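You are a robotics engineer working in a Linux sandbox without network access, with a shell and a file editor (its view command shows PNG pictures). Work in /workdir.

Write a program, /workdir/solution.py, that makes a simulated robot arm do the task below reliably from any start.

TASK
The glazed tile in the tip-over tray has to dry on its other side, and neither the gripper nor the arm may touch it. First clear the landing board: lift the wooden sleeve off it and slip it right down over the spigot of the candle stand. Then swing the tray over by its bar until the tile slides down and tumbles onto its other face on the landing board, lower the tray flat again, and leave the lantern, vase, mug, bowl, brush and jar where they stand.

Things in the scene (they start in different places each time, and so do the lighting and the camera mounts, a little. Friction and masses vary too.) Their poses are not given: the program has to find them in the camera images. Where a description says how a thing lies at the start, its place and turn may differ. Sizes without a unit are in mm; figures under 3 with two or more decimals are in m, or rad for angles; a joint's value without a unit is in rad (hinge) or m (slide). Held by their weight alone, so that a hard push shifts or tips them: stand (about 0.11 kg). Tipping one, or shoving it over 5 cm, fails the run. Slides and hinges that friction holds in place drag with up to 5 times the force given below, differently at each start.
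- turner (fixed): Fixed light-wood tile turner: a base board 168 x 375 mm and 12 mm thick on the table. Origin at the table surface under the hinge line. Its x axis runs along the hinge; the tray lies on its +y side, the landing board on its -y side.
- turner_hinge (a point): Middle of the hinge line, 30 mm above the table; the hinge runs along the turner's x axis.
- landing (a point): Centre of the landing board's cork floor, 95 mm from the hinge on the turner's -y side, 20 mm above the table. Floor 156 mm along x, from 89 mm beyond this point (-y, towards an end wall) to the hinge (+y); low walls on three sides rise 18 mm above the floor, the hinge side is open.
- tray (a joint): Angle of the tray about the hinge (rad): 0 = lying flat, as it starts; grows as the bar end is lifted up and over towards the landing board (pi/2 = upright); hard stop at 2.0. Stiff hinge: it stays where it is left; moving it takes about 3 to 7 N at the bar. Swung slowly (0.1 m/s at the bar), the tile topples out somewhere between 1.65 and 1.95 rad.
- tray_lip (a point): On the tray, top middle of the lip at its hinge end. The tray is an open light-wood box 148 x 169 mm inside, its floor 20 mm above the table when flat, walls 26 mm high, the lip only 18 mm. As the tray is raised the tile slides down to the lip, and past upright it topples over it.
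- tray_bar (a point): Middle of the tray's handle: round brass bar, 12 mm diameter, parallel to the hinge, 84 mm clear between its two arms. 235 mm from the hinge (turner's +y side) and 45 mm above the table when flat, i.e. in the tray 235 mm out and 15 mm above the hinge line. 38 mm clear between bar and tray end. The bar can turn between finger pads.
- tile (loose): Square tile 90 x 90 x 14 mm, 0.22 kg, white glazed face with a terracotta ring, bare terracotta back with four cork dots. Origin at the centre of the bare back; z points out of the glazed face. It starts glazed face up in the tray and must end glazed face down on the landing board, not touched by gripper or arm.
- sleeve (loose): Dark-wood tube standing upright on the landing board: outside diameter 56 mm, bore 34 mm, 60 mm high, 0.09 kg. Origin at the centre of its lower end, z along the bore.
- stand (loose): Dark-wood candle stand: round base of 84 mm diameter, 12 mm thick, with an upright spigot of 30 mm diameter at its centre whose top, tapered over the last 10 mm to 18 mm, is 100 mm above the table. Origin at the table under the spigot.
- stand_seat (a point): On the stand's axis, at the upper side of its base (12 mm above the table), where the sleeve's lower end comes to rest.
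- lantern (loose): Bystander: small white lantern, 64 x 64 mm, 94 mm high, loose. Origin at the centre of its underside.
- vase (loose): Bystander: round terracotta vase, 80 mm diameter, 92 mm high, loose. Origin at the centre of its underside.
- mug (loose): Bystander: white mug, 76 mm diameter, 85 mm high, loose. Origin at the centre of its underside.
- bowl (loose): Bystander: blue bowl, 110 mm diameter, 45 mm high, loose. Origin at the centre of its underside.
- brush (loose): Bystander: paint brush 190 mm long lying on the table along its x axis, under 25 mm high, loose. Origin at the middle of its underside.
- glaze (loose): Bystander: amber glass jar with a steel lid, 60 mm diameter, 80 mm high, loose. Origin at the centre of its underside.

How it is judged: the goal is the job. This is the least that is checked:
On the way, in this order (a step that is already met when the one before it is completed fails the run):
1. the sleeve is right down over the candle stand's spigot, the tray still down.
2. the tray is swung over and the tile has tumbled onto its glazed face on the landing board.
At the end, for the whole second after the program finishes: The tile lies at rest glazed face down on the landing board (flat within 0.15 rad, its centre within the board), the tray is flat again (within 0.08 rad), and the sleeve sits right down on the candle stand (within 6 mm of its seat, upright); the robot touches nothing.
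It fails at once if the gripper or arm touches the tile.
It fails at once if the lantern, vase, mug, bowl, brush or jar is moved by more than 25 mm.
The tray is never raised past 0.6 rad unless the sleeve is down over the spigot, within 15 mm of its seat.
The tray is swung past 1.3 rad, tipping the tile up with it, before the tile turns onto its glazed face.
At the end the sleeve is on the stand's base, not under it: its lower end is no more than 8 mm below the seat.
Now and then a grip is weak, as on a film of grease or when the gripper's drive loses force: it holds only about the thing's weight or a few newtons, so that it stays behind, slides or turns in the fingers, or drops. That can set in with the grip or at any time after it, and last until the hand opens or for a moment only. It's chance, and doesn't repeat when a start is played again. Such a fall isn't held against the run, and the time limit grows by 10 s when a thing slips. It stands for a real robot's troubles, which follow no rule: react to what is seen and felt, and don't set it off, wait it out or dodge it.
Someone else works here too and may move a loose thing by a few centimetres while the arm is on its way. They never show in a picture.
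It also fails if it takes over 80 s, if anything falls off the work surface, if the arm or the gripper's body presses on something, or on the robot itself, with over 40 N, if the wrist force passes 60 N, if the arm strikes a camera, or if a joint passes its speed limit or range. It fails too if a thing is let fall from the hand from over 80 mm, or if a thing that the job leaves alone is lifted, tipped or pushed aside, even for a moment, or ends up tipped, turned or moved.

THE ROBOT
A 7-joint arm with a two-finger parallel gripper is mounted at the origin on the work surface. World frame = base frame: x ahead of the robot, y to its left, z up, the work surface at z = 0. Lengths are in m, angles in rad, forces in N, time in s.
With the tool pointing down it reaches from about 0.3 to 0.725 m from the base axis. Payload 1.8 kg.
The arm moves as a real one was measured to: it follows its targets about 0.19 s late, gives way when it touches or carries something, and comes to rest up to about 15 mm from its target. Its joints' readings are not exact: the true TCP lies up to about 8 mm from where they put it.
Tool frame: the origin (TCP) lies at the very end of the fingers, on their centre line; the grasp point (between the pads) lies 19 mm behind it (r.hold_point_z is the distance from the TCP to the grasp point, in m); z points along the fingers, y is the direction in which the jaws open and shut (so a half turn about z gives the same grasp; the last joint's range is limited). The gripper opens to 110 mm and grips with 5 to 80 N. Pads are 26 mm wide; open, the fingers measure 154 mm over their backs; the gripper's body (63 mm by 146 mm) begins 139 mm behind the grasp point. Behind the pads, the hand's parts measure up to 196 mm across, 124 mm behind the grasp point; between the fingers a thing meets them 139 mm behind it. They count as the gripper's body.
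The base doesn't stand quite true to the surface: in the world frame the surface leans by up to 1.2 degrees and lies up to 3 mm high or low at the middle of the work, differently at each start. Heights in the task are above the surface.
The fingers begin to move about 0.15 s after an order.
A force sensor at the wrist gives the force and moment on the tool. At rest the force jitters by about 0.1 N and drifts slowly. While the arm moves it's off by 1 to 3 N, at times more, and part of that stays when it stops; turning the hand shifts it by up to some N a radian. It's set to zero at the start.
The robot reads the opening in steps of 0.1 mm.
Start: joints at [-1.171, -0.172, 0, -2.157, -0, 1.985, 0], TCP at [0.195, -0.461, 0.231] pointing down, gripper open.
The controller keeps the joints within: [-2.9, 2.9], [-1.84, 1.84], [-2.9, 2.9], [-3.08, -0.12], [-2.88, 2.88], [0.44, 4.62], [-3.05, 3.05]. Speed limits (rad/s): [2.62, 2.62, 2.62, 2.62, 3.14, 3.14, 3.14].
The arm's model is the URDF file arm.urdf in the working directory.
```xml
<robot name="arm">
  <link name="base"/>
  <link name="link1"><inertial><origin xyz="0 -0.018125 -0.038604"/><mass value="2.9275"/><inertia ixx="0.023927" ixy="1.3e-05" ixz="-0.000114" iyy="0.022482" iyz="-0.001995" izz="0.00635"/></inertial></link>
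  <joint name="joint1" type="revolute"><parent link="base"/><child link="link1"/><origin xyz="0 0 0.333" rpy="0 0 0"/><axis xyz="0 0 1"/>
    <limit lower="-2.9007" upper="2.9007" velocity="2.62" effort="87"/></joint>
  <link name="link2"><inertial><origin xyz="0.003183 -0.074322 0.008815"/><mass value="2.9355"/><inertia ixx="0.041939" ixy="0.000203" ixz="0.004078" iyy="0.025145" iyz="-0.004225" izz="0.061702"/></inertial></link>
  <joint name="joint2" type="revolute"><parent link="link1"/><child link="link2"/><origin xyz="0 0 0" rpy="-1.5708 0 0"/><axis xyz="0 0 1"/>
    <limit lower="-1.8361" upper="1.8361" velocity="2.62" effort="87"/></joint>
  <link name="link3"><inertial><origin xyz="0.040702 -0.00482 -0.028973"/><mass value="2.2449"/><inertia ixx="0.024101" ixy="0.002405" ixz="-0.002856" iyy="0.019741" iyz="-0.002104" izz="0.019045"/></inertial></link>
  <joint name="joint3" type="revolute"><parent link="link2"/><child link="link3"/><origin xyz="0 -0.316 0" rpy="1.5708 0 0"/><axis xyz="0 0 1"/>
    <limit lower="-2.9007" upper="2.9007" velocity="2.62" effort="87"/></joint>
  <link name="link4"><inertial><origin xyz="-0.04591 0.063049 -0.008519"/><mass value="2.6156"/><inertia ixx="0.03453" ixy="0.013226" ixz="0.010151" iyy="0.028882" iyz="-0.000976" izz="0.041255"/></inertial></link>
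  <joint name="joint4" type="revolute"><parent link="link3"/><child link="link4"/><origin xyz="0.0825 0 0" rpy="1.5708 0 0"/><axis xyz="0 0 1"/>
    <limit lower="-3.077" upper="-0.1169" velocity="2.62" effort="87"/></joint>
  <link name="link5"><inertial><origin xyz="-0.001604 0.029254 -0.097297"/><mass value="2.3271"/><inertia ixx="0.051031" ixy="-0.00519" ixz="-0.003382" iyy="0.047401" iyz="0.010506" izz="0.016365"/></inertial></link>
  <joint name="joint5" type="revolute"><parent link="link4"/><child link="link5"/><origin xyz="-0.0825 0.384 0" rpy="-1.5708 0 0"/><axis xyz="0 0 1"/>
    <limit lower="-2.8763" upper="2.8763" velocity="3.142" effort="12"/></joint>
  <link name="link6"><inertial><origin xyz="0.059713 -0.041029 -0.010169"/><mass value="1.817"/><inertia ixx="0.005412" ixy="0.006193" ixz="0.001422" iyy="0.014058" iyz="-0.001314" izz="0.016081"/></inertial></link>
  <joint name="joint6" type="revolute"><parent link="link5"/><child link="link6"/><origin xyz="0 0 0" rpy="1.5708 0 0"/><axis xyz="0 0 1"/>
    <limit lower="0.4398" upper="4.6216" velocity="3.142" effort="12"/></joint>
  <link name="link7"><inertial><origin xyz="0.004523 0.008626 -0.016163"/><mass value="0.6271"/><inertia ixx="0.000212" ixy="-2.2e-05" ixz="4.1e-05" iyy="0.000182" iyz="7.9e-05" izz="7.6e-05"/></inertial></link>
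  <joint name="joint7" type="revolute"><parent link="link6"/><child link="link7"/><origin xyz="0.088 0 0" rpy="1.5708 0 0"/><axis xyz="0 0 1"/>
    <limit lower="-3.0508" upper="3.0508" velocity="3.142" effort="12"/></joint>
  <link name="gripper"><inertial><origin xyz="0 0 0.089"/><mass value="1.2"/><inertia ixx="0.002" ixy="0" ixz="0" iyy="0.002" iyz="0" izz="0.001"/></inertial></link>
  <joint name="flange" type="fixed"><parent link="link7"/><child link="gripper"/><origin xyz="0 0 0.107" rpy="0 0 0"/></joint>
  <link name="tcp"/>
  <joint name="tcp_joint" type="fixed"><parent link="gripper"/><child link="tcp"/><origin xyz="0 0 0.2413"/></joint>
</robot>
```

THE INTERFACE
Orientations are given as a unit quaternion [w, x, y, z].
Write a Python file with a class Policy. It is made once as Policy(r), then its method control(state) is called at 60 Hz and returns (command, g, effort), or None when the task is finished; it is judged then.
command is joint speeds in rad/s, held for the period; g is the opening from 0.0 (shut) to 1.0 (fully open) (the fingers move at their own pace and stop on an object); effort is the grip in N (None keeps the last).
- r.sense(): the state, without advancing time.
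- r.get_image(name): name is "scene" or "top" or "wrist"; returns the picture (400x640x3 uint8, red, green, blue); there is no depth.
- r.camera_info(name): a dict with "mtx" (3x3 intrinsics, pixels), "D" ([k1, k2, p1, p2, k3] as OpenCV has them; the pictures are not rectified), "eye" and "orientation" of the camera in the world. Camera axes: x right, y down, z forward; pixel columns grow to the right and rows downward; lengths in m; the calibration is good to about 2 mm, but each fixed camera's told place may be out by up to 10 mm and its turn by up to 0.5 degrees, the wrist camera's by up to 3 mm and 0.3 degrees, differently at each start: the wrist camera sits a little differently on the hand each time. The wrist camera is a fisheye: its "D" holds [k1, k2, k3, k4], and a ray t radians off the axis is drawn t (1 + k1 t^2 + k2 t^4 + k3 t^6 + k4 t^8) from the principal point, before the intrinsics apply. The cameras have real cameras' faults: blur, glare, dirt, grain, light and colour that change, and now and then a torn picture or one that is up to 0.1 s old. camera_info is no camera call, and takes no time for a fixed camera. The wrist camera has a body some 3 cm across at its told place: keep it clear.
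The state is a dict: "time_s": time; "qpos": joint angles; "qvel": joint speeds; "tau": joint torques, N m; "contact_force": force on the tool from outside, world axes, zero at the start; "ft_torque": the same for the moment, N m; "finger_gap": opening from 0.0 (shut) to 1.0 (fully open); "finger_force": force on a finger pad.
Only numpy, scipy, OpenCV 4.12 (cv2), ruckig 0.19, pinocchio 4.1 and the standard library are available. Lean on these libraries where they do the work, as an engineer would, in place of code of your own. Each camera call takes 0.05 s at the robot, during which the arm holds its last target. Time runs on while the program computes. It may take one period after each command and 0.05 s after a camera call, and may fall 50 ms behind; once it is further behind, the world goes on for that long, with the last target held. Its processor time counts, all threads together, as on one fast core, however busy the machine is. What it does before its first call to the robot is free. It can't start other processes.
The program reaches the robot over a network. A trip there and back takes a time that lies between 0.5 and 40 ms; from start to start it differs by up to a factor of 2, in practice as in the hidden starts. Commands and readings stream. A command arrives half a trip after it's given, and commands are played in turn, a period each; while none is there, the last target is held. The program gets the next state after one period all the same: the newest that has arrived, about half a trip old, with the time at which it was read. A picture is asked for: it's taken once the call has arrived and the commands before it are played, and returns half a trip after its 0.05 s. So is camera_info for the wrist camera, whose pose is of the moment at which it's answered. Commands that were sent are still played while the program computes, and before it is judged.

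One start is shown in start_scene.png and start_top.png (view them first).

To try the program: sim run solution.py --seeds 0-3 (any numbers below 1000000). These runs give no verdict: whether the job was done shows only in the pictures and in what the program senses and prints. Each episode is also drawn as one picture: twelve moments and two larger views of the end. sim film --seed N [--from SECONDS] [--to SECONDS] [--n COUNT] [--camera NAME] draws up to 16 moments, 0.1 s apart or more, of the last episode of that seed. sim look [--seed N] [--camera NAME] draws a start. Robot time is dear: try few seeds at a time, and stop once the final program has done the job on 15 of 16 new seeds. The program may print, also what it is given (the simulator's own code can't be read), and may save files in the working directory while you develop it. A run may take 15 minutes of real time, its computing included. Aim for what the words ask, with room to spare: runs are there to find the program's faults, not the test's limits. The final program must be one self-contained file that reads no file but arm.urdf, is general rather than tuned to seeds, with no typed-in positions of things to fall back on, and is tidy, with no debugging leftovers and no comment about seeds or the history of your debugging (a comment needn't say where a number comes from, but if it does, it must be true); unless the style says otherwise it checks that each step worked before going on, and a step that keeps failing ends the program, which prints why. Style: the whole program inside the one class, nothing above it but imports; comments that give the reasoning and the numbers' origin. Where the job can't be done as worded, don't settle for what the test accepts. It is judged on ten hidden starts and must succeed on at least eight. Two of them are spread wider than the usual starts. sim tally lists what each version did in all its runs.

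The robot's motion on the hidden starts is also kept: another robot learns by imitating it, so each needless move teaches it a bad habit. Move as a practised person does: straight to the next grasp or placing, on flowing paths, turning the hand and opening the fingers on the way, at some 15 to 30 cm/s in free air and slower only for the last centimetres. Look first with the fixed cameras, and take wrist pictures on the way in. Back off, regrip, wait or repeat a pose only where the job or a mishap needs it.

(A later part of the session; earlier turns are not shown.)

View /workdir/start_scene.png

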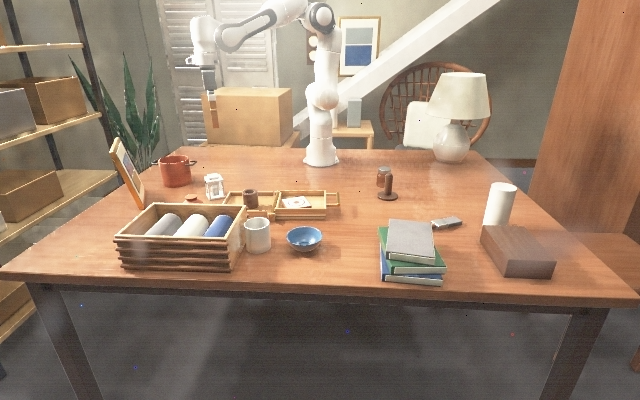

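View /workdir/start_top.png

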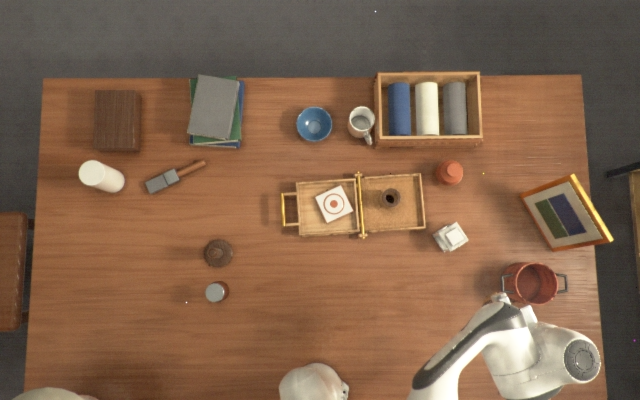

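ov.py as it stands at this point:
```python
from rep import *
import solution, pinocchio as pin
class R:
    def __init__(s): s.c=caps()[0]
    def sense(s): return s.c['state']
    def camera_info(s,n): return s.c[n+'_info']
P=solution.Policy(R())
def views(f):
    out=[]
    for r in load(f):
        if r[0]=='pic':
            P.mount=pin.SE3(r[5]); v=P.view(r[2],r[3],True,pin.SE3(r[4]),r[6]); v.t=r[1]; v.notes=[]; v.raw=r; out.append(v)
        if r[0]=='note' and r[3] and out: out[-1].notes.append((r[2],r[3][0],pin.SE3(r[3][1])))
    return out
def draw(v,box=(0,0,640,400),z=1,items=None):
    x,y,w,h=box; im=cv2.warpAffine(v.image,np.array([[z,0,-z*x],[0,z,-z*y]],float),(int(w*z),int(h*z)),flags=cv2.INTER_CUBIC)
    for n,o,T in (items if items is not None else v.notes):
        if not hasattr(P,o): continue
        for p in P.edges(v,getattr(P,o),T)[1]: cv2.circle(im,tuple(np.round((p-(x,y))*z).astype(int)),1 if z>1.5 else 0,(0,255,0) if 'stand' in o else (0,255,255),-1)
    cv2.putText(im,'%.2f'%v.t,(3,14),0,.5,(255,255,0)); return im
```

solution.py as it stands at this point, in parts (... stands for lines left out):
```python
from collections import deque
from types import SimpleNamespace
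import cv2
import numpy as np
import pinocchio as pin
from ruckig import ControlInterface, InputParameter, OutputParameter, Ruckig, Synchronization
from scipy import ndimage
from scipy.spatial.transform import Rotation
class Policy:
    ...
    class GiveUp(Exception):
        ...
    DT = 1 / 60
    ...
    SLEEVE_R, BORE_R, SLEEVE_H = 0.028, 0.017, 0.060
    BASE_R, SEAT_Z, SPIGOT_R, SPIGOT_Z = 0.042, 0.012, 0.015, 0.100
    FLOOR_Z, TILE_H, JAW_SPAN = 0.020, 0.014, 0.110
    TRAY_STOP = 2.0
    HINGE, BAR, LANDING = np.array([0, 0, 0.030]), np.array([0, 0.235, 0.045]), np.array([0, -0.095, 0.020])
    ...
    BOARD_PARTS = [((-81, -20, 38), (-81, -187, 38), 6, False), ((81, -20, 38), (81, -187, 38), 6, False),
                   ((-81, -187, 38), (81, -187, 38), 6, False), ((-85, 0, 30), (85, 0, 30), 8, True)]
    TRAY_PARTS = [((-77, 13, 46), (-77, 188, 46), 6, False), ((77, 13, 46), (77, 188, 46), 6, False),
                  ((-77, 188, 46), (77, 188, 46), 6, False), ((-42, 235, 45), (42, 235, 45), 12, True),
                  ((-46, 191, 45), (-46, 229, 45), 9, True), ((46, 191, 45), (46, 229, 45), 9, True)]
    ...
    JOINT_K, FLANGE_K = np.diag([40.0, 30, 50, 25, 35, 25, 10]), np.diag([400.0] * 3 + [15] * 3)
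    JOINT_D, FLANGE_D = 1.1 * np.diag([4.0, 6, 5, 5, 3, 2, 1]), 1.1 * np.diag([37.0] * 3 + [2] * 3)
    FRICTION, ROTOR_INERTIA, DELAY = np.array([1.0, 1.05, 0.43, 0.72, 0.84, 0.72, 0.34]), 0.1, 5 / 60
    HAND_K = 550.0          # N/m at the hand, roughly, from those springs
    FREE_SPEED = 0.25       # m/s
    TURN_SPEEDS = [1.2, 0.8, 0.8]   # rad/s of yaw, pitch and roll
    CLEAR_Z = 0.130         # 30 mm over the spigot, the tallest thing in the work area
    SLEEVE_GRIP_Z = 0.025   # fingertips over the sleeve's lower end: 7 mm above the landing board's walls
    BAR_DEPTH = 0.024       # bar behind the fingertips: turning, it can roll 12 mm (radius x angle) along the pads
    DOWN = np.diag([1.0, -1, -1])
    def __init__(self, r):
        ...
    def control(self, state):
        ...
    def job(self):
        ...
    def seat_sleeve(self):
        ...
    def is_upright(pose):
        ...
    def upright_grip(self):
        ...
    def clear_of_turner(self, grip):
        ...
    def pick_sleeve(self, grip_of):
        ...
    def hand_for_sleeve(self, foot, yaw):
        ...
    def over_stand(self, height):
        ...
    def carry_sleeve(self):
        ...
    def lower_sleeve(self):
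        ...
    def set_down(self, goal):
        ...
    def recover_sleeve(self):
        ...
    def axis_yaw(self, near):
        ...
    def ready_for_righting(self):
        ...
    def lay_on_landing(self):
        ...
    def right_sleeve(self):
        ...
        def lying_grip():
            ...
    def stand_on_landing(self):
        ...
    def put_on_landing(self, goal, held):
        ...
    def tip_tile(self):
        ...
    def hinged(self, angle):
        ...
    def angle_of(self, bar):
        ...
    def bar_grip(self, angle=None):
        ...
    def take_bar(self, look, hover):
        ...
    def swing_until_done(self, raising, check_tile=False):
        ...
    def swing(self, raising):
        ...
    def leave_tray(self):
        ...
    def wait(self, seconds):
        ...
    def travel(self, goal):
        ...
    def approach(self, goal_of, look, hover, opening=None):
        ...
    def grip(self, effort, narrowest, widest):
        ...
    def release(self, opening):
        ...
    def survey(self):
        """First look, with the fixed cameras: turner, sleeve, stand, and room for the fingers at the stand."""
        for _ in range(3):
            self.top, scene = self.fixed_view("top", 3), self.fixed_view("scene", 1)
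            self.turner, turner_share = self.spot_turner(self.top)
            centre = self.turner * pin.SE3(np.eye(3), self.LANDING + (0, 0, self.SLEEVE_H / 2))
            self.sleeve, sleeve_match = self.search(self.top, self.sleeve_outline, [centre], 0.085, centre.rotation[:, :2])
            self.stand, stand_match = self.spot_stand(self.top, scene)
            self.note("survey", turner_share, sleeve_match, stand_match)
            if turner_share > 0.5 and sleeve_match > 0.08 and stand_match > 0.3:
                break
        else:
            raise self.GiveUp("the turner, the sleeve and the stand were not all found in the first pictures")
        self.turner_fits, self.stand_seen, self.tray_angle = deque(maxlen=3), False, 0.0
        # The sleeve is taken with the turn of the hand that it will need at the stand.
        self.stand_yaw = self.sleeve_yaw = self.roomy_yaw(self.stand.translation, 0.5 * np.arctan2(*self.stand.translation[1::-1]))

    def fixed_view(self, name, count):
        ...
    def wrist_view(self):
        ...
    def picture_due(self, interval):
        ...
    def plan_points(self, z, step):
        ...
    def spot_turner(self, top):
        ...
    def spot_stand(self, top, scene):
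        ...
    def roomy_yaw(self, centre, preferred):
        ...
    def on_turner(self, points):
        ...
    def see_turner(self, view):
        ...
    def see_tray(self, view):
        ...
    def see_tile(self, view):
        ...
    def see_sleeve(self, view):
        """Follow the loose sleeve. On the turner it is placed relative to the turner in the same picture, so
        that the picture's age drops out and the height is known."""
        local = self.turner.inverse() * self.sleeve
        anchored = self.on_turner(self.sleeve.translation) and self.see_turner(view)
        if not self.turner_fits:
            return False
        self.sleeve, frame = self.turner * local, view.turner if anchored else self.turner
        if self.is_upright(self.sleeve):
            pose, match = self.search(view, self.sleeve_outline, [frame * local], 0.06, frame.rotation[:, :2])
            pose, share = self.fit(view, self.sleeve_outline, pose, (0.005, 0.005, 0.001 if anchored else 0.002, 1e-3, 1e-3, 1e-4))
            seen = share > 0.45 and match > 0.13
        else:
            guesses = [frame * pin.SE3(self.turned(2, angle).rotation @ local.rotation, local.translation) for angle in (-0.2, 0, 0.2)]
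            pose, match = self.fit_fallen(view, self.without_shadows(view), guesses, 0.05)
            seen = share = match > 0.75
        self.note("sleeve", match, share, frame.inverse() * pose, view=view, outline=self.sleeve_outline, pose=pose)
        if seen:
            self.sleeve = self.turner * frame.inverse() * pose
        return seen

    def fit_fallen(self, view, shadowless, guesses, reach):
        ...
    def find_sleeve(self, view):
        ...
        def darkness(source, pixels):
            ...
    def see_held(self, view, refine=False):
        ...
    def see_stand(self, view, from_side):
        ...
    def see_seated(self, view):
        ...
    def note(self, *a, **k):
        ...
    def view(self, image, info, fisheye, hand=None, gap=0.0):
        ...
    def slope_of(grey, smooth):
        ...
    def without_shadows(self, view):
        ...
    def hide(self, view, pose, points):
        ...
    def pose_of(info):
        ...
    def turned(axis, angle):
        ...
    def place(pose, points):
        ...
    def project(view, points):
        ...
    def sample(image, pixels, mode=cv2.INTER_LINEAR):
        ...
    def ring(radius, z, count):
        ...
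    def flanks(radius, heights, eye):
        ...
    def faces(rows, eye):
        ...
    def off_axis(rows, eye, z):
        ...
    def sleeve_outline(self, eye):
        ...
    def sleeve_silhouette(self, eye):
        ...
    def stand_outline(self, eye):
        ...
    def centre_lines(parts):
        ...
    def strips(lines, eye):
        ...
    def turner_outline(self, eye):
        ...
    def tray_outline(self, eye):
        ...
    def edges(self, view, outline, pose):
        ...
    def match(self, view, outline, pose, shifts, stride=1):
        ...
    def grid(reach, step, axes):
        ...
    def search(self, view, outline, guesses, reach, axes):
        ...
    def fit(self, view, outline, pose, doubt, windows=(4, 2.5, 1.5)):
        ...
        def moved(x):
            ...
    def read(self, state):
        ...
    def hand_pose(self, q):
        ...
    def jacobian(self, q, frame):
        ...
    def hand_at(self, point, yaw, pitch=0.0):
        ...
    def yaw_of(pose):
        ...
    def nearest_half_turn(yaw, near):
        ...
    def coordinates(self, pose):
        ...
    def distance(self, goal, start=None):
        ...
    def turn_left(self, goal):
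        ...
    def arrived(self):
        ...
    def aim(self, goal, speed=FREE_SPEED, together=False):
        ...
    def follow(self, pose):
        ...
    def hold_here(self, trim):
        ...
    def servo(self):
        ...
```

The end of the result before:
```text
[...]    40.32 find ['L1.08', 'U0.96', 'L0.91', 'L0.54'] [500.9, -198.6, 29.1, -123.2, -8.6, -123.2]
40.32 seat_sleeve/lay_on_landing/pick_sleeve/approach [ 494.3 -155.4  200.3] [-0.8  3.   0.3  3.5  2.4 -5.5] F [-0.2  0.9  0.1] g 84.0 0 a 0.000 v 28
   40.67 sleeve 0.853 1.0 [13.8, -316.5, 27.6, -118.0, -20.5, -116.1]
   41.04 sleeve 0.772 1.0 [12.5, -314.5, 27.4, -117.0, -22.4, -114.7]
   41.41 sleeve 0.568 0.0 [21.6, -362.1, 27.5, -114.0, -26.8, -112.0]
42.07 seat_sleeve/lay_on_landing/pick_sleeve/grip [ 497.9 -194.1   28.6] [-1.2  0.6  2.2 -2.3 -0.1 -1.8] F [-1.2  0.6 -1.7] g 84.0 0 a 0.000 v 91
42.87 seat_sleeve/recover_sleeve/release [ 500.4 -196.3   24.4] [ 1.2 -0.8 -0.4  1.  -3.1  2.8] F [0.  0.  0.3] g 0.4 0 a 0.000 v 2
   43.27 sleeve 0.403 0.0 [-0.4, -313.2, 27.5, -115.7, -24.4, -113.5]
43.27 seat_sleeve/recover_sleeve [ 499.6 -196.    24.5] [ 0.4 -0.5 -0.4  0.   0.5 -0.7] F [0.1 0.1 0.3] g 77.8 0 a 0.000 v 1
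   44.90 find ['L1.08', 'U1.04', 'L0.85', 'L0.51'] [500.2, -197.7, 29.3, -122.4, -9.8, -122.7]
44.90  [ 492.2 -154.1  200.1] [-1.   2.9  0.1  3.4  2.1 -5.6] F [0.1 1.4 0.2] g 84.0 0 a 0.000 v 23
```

```bash
cd /workdir && cat > p13.py <<'E'
from ov import *
V=views('runs/eSB_1799219791570065370.pkl')
L=load('runs/eSB_1799219791570065370.pkl'); t=[r for r in L if r[0]=='top'][0]
ims=[draw(v) for v in V if any(abs(v.t-t0)<.04 for t0 in (7.82,8.53,12.41,16.68,21.43))]+[t[2]]
save('a.png',grid(ims,2))
E
python p13.py; cat common.py
```

View /workdir/a.png

```text
import numpy as np, pickle, glob, cv2
from scipy.spatial.transform import Rotation as Ro
def caps(): return [pickle.load(open(f,'rb')) for f in sorted(glob.glob('data/cap_*'))]
def Rq(q): return Ro.from_quat(q,scalar_first=True).as_matrix()
def proj(info,P,fish=False):
    R=Rq(info['orientation']); X=(np.asarray(P,float).reshape(-1,3)-info['eye'])@R
    if fish:
        r=np.hypot(X[:,0],X[:,1]); t=np.arctan2(r,X[:,2]); k=info['D']; d=t*(1+k[0]*t**2+k[1]*t**4+k[2]*t**6+k[3]*t**8)/np.maximum(r,1e-9)
    else:
        r2=(X[:,0]**2+X[:,1]**2)/X[:,2]**2; k=info['D']; d=(1+k[0]*r2+k[1]*r2**2)/X[:,2]
    K=info['mtx']; return (X[:,:2]*d[:,None])*[K[0,0],K[1,1]]+K[:2,2]
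def ortho(img,info,z,x0=.2,x1=.8,y0=-.6,y1=.6,res=.002,fish=False):
    X,Y=np.meshgrid(np.arange(x1,x0,-res),np.arange(y1,y0,-res),indexing='ij')
    uv=proj(info,np.c_[X.ravel(),Y.ravel(),np.full(X.size,z)],fish).reshape(*X.shape,2).astype('f4')
    return cv2.remap(img,uv[...,0],uv[...,1],cv2.INTER_CUBIC)
def save(n,im): cv2.imwrite(n,np.ascontiguousarray(im[...,::-1]))
def grid(ims,n):
    ims=list(ims)
    while len(ims)%n: ims.append(ims[0]*0)
    return np.vstack([np.hstack(ims[i:i+n]) for i in range(0,len(ims),n)])
```

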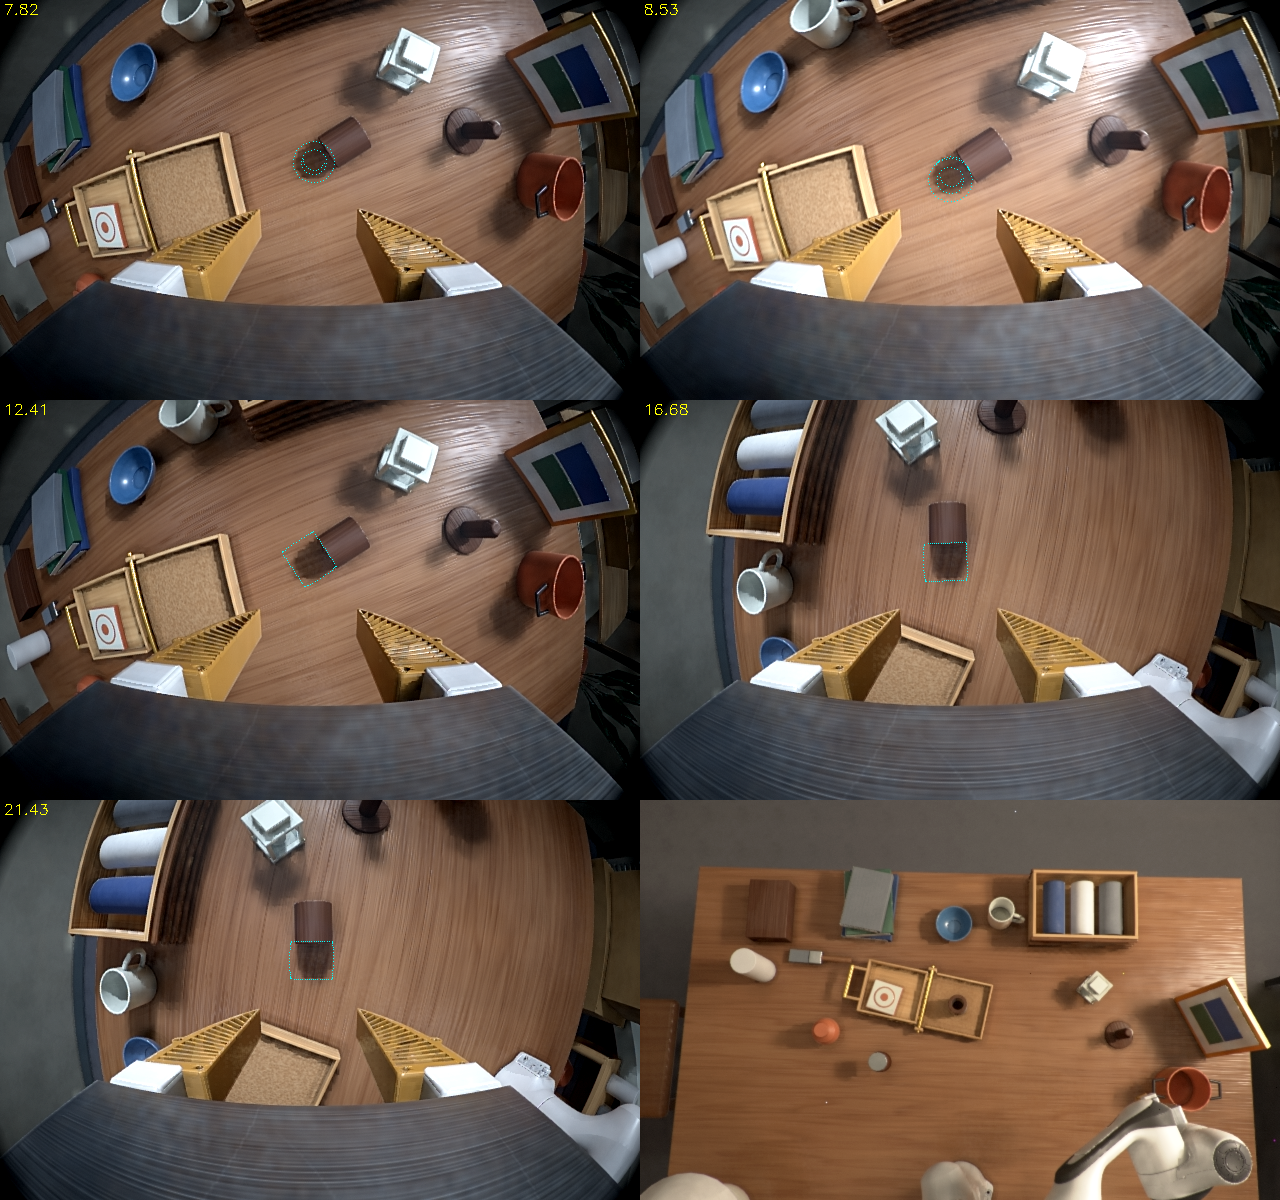

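```bash
cd /workdir && cat > p14.py <<'E'
from ov import *
ims=[]
for f in sorted(glob.glob('runs/[de]SB_*')):
    V=[v for v in views(f) if any(n[0][0]=='find' for n in v.notes)]
    for v in V[:1]:
        l=cv2.GaussianBlur(v.log,(0,0),1.)
        row=[v.image[20:280,130:510]]
        for w,s in (((1,0,-.6),250),((1,0,-1),300),((0,1,-1),600),((1,-1,0),600)):
            g=(l@np.array(w))[20:280,130:510]; g=np.clip(150+s*(g-np.median(g)),0,255).astype('u1'); row.append(cv2.merge([g]*3))
        ims.append(np.hstack(row))
save('a.png',np.vstack(ims))
E
python p14.py
```

View /workdir/a.png

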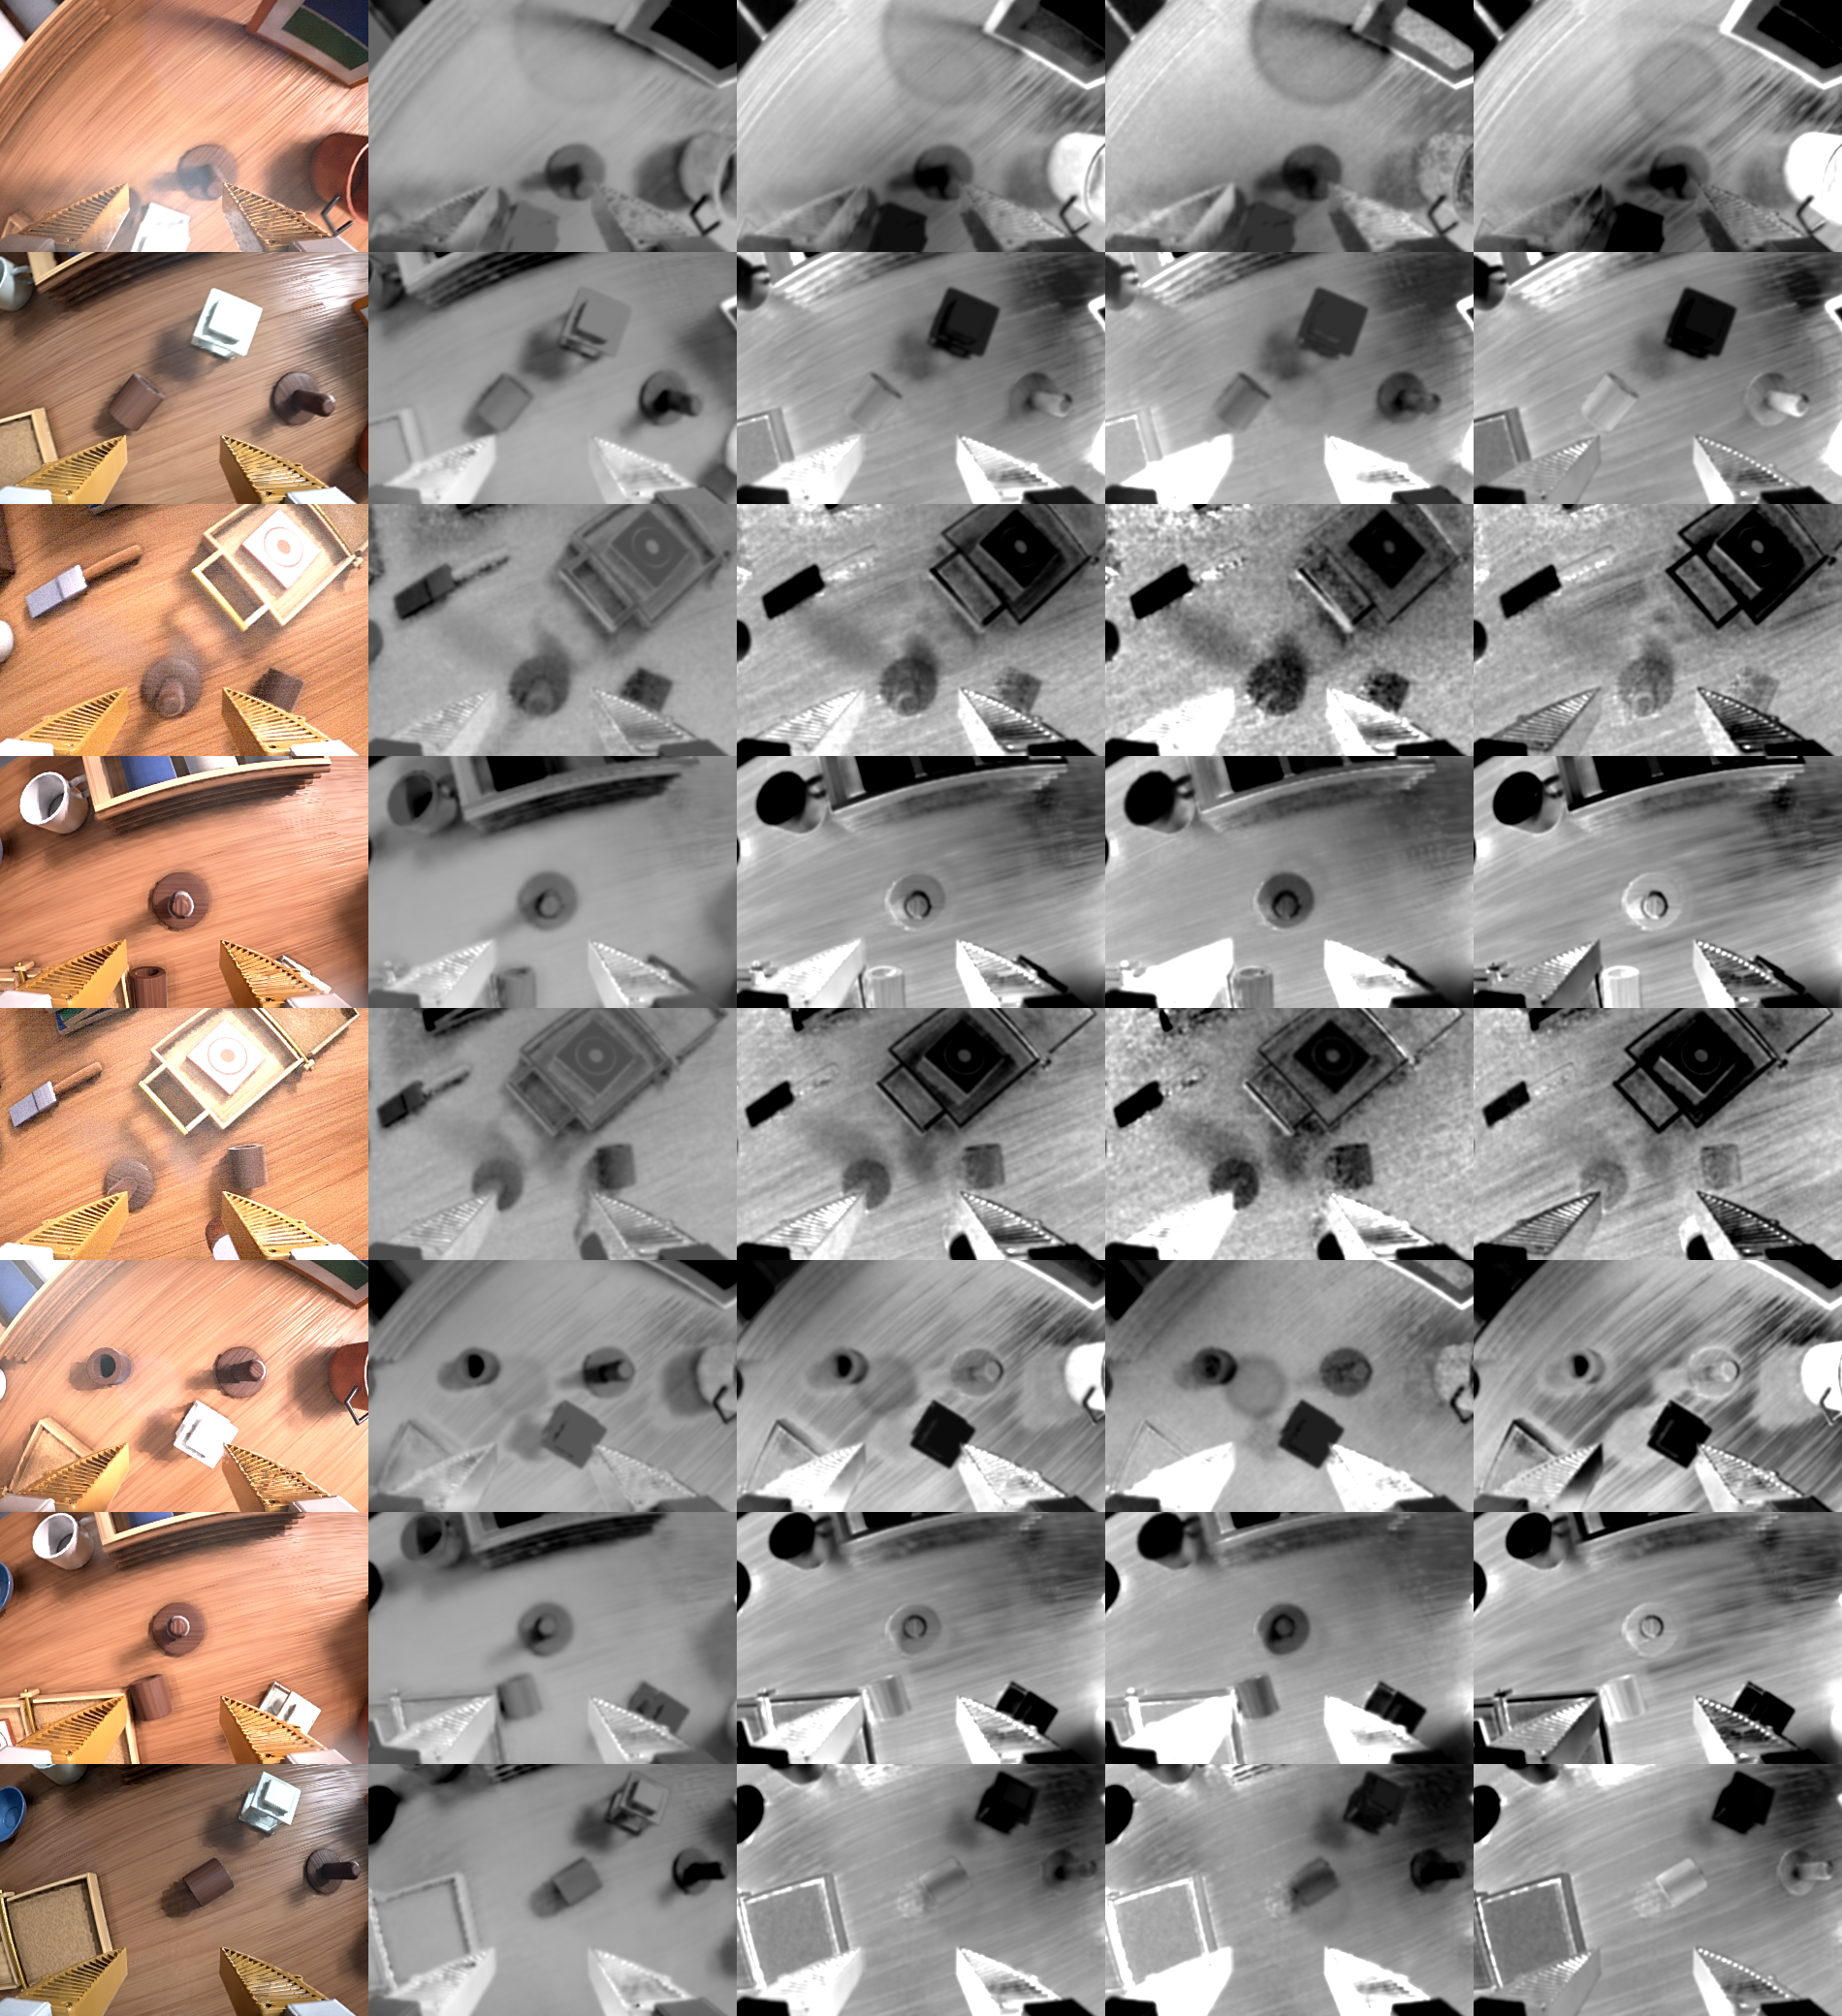

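```bash
cd /workdir && cat > p15.py <<'E'
from ov import *
from types import SimpleNamespace
sets=[]
for f in sorted(glob.glob('runs/[de]SB_*')):
    L=load(f);N=[r for r in L if r[0]=='note']
    T=pin.SE3([r[3][1] for r in N if r[2][0]=='turner'][2])
    st=[r[3][1] for r in N if r[2][0] in('seat','stand')]
    t=[r for r in L if r[0]=='top'][0];top=P.view(t[2],t[3],False)
    S=pin.SE3(st[0]) if st else P.spot_stand(top,top)[0] if setattr(P,'turner',T) is None else 0
    V=[v for v in views(f) if 6.5<v.t<22 and any(n[0][0] in('find','sleeve') for n in v.notes) and v.hand.translation[2]>.12]
    V=[v for k,v in enumerate(V) if v.notes[-1][0][0]=='find' or k==2][:4]
    sets+= [(T,S,top,v) for v in V]
W=eval(sys.argv[1]); res=[]
for w in W:
    def ws(view,*a):
        g=cv2.transform(view.log,np.array([w],float)); return SimpleNamespace(**{**vars(view),'log':cv2.merge([g,g]),'slope':P.slope_of(g,True)})
    P.without_shadows=ws; ims=[]
    for i,(P.turner,P.stand,P.top,v) in enumerate(sets):
        P.sleeve=P.stand;o=[];P.note=lambda *a,**k:o.append(a);P.find_sleeve(v)
        im=draw(v,(90,20,460,280),1,[(0,'sleeve_outline',o[0][2])]);cv2.putText(im,str(i)+' '+' '.join(o[0][1][:3]),(70,20),0,.6,(255,255,255),2);ims.append(im);res.append('%s %s'%(' '.join(o[0][1][:3]),(o[0][2].translation*1e3).round()[:2].astype(int)))
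save('a.png',grid(ims,4))
for i in range(len(sets)): print(i,' | '.join(r.ljust(30) for r in res[i::len(sets)]))
E
python p15.py "[(1,0,-.6),(0,1,-.6),(0,1,-.8),(-.5,1.5,-.7),(-.5,1.5,-.8)]"
```

View /workdir/a.png

```text
0 L0.49 U0.39 L0.39 [ 343 -537]  | U0.57 L0.33 L0.31 [ 345 -626]  | L0.18 U0.15 L0.11 [ 590 -386]  | L0.53 L0.31 U0.30 [ 464 -288]  | L0.48 L0.29 U0.26 [ 464 -288] 
1 L0.99 L0.93 L0.92 [ 531 -228]  | L1.14 L0.66 L0.63 [ 535 -236]  | L1.07 L0.77 U0.57 [ 537 -241]  | L1.15 L0.66 U0.62 [ 535 -236]  | L1.10 L0.66 U0.63 [ 536 -239] 
2  [ 453 -446]                   | L0.52 U0.43 L0.26 [ 610 -449]  |  [ 453 -446]                   | U0.41 L0.35 [ 514 -377]        | U0.37 L0.34 [ 513 -379]       
3 L1.25 U1.12 L0.56 [380 228]    | L1.23 U1.14 L0.63 [380 229]    | L1.17 U0.98 L0.45 [380 228]    | U1.09 L1.04 L0.72 [383 228]    | L1.14 U0.94 L0.68 [380 229]   
4 L0.90 U0.60 U0.52 [373 219]    | L0.98 L0.61 U0.59 [369 223]    | L0.91 U0.60 L0.52 [369 220]    | L0.76 L0.58 L0.52 [373 221]    | L0.90 L0.56 L0.55 [369 222]   
5 L1.49 U0.97 U0.28 [ 479 -171]  | L1.61 U1.07 L0.46 [ 479 -171]  | L1.58 U1.06 L0.23 [ 479 -171]  | L1.29 U1.08 U0.33 [ 480 -170]  | L1.35 U1.09 U0.36 [ 480 -171] 
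6 L1.35 U0.83 L0.25 [ 479 -170]  | L1.20 U0.84 L0.39 [ 479 -166]  | L1.49 U0.88 L0.39 [ 479 -170]  | L1.27 U0.90 L0.55 [ 479 -167]  | L1.27 U0.90 L0.36 [ 479 -167] 
7 L1.43 U0.89 U0.44 [404 181]    | L1.27 U0.81 U0.78 [404 181]    | L1.25 U0.67 L0.60 [404 180]    | L1.07 U0.77 L0.63 [404 181]    | L1.03 U0.82 L0.59 [404 180]   
8 L1.15 U0.60 L0.51 [405 181]    | L1.33 U0.80 U0.73 [401 182]    | L1.24 U0.70 L0.37 [403 181]    | L1.38 U0.78 L0.56 [401 182]    | L1.32 U0.73 U0.70 [401 182]   
9 U1.31 L1.11 L0.38 [ 585 -307]  | U1.29 L1.16 L0.77 [ 585 -307]  | U1.31 L0.72 L0.47 [ 585 -307]  | U1.23 L1.02 L0.76 [ 585 -307]  | U1.21 L0.69 L0.67 [ 585 -307] 
10 U1.38 L1.08 L0.55 [ 586 -306]  | U1.35 L1.28 L0.90 [ 586 -306]  | U1.36 L0.95 L0.61 [ 586 -306]  | U1.26 L1.17 L0.82 [ 586 -306]  | U1.27 L0.89 L0.73 [ 586 -306] 
11 L1.14 U0.71 L0.26 [ 501 -181]  | L1.20 U0.81 L0.73 [ 501 -182]  | L1.11 U0.72 L0.24 [ 501 -182]  | L1.18 U0.67 L0.47 [ 501 -182]  | L1.16 U0.71 L0.62 [ 501 -182] 
12 L1.24 U0.66 U0.36 [ 501 -185]  | L1.19 U0.68 U0.54 [ 501 -185]  | L1.27 U0.70 L0.34 [ 501 -185]  | L1.22 U0.69 L0.55 [ 501 -185]  | L1.25 U0.74 L0.49 [ 501 -185] 
13 L1.01 U0.68 L0.41 [ 497 -190]  | L1.05 L0.65 L0.50 [ 493 -188]  | L1.09 U0.63 U0.39 [ 498 -186]  | L1.04 L0.58 L0.52 [ 493 -188]  | L0.99 U0.61 L0.52 [ 493 -188] 
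14 U0.91 L0.89 L0.72 [ 494 -202]  | L0.89 U0.76 L0.69 [ 489 -200]  | L1.45 U0.69 L0.49 [ 504 -252]  | L0.80 U0.72 L0.63 [ 489 -200]  | L1.51 U0.68 L0.59 [ 504 -252] 
15 L0.93 U0.78 L0.60 [ 503 -239]  | U0.96 L0.81 L0.69 [ 492 -199]  | L1.34 U0.63 U0.49 [ 505 -252]  | U0.89 L0.89 L0.68 [ 492 -198]  | L1.36 U0.63 U0.49 [ 505 -252] 
16 L0.87 U0.78 L0.73 [ 501 -197]  | L0.89 L0.74 U0.69 [ 501 -197]  | L1.38 L0.70 U0.68 [ 505 -252]  | L0.74 U0.68 L0.66 [ 490 -200]  | L1.44 U0.69 L0.65 [ 505 -252] 
17 L0.90 U0.90 L0.53 [ 499 -198]  | U0.91 L0.86 L0.68 [ 497 -201]  | L0.75 U0.66 L0.47 [ 499 -198]  | L0.81 U0.78 L0.57 [ 499 -198]  | L0.75 U0.71 L0.50 [ 499 -198]
```

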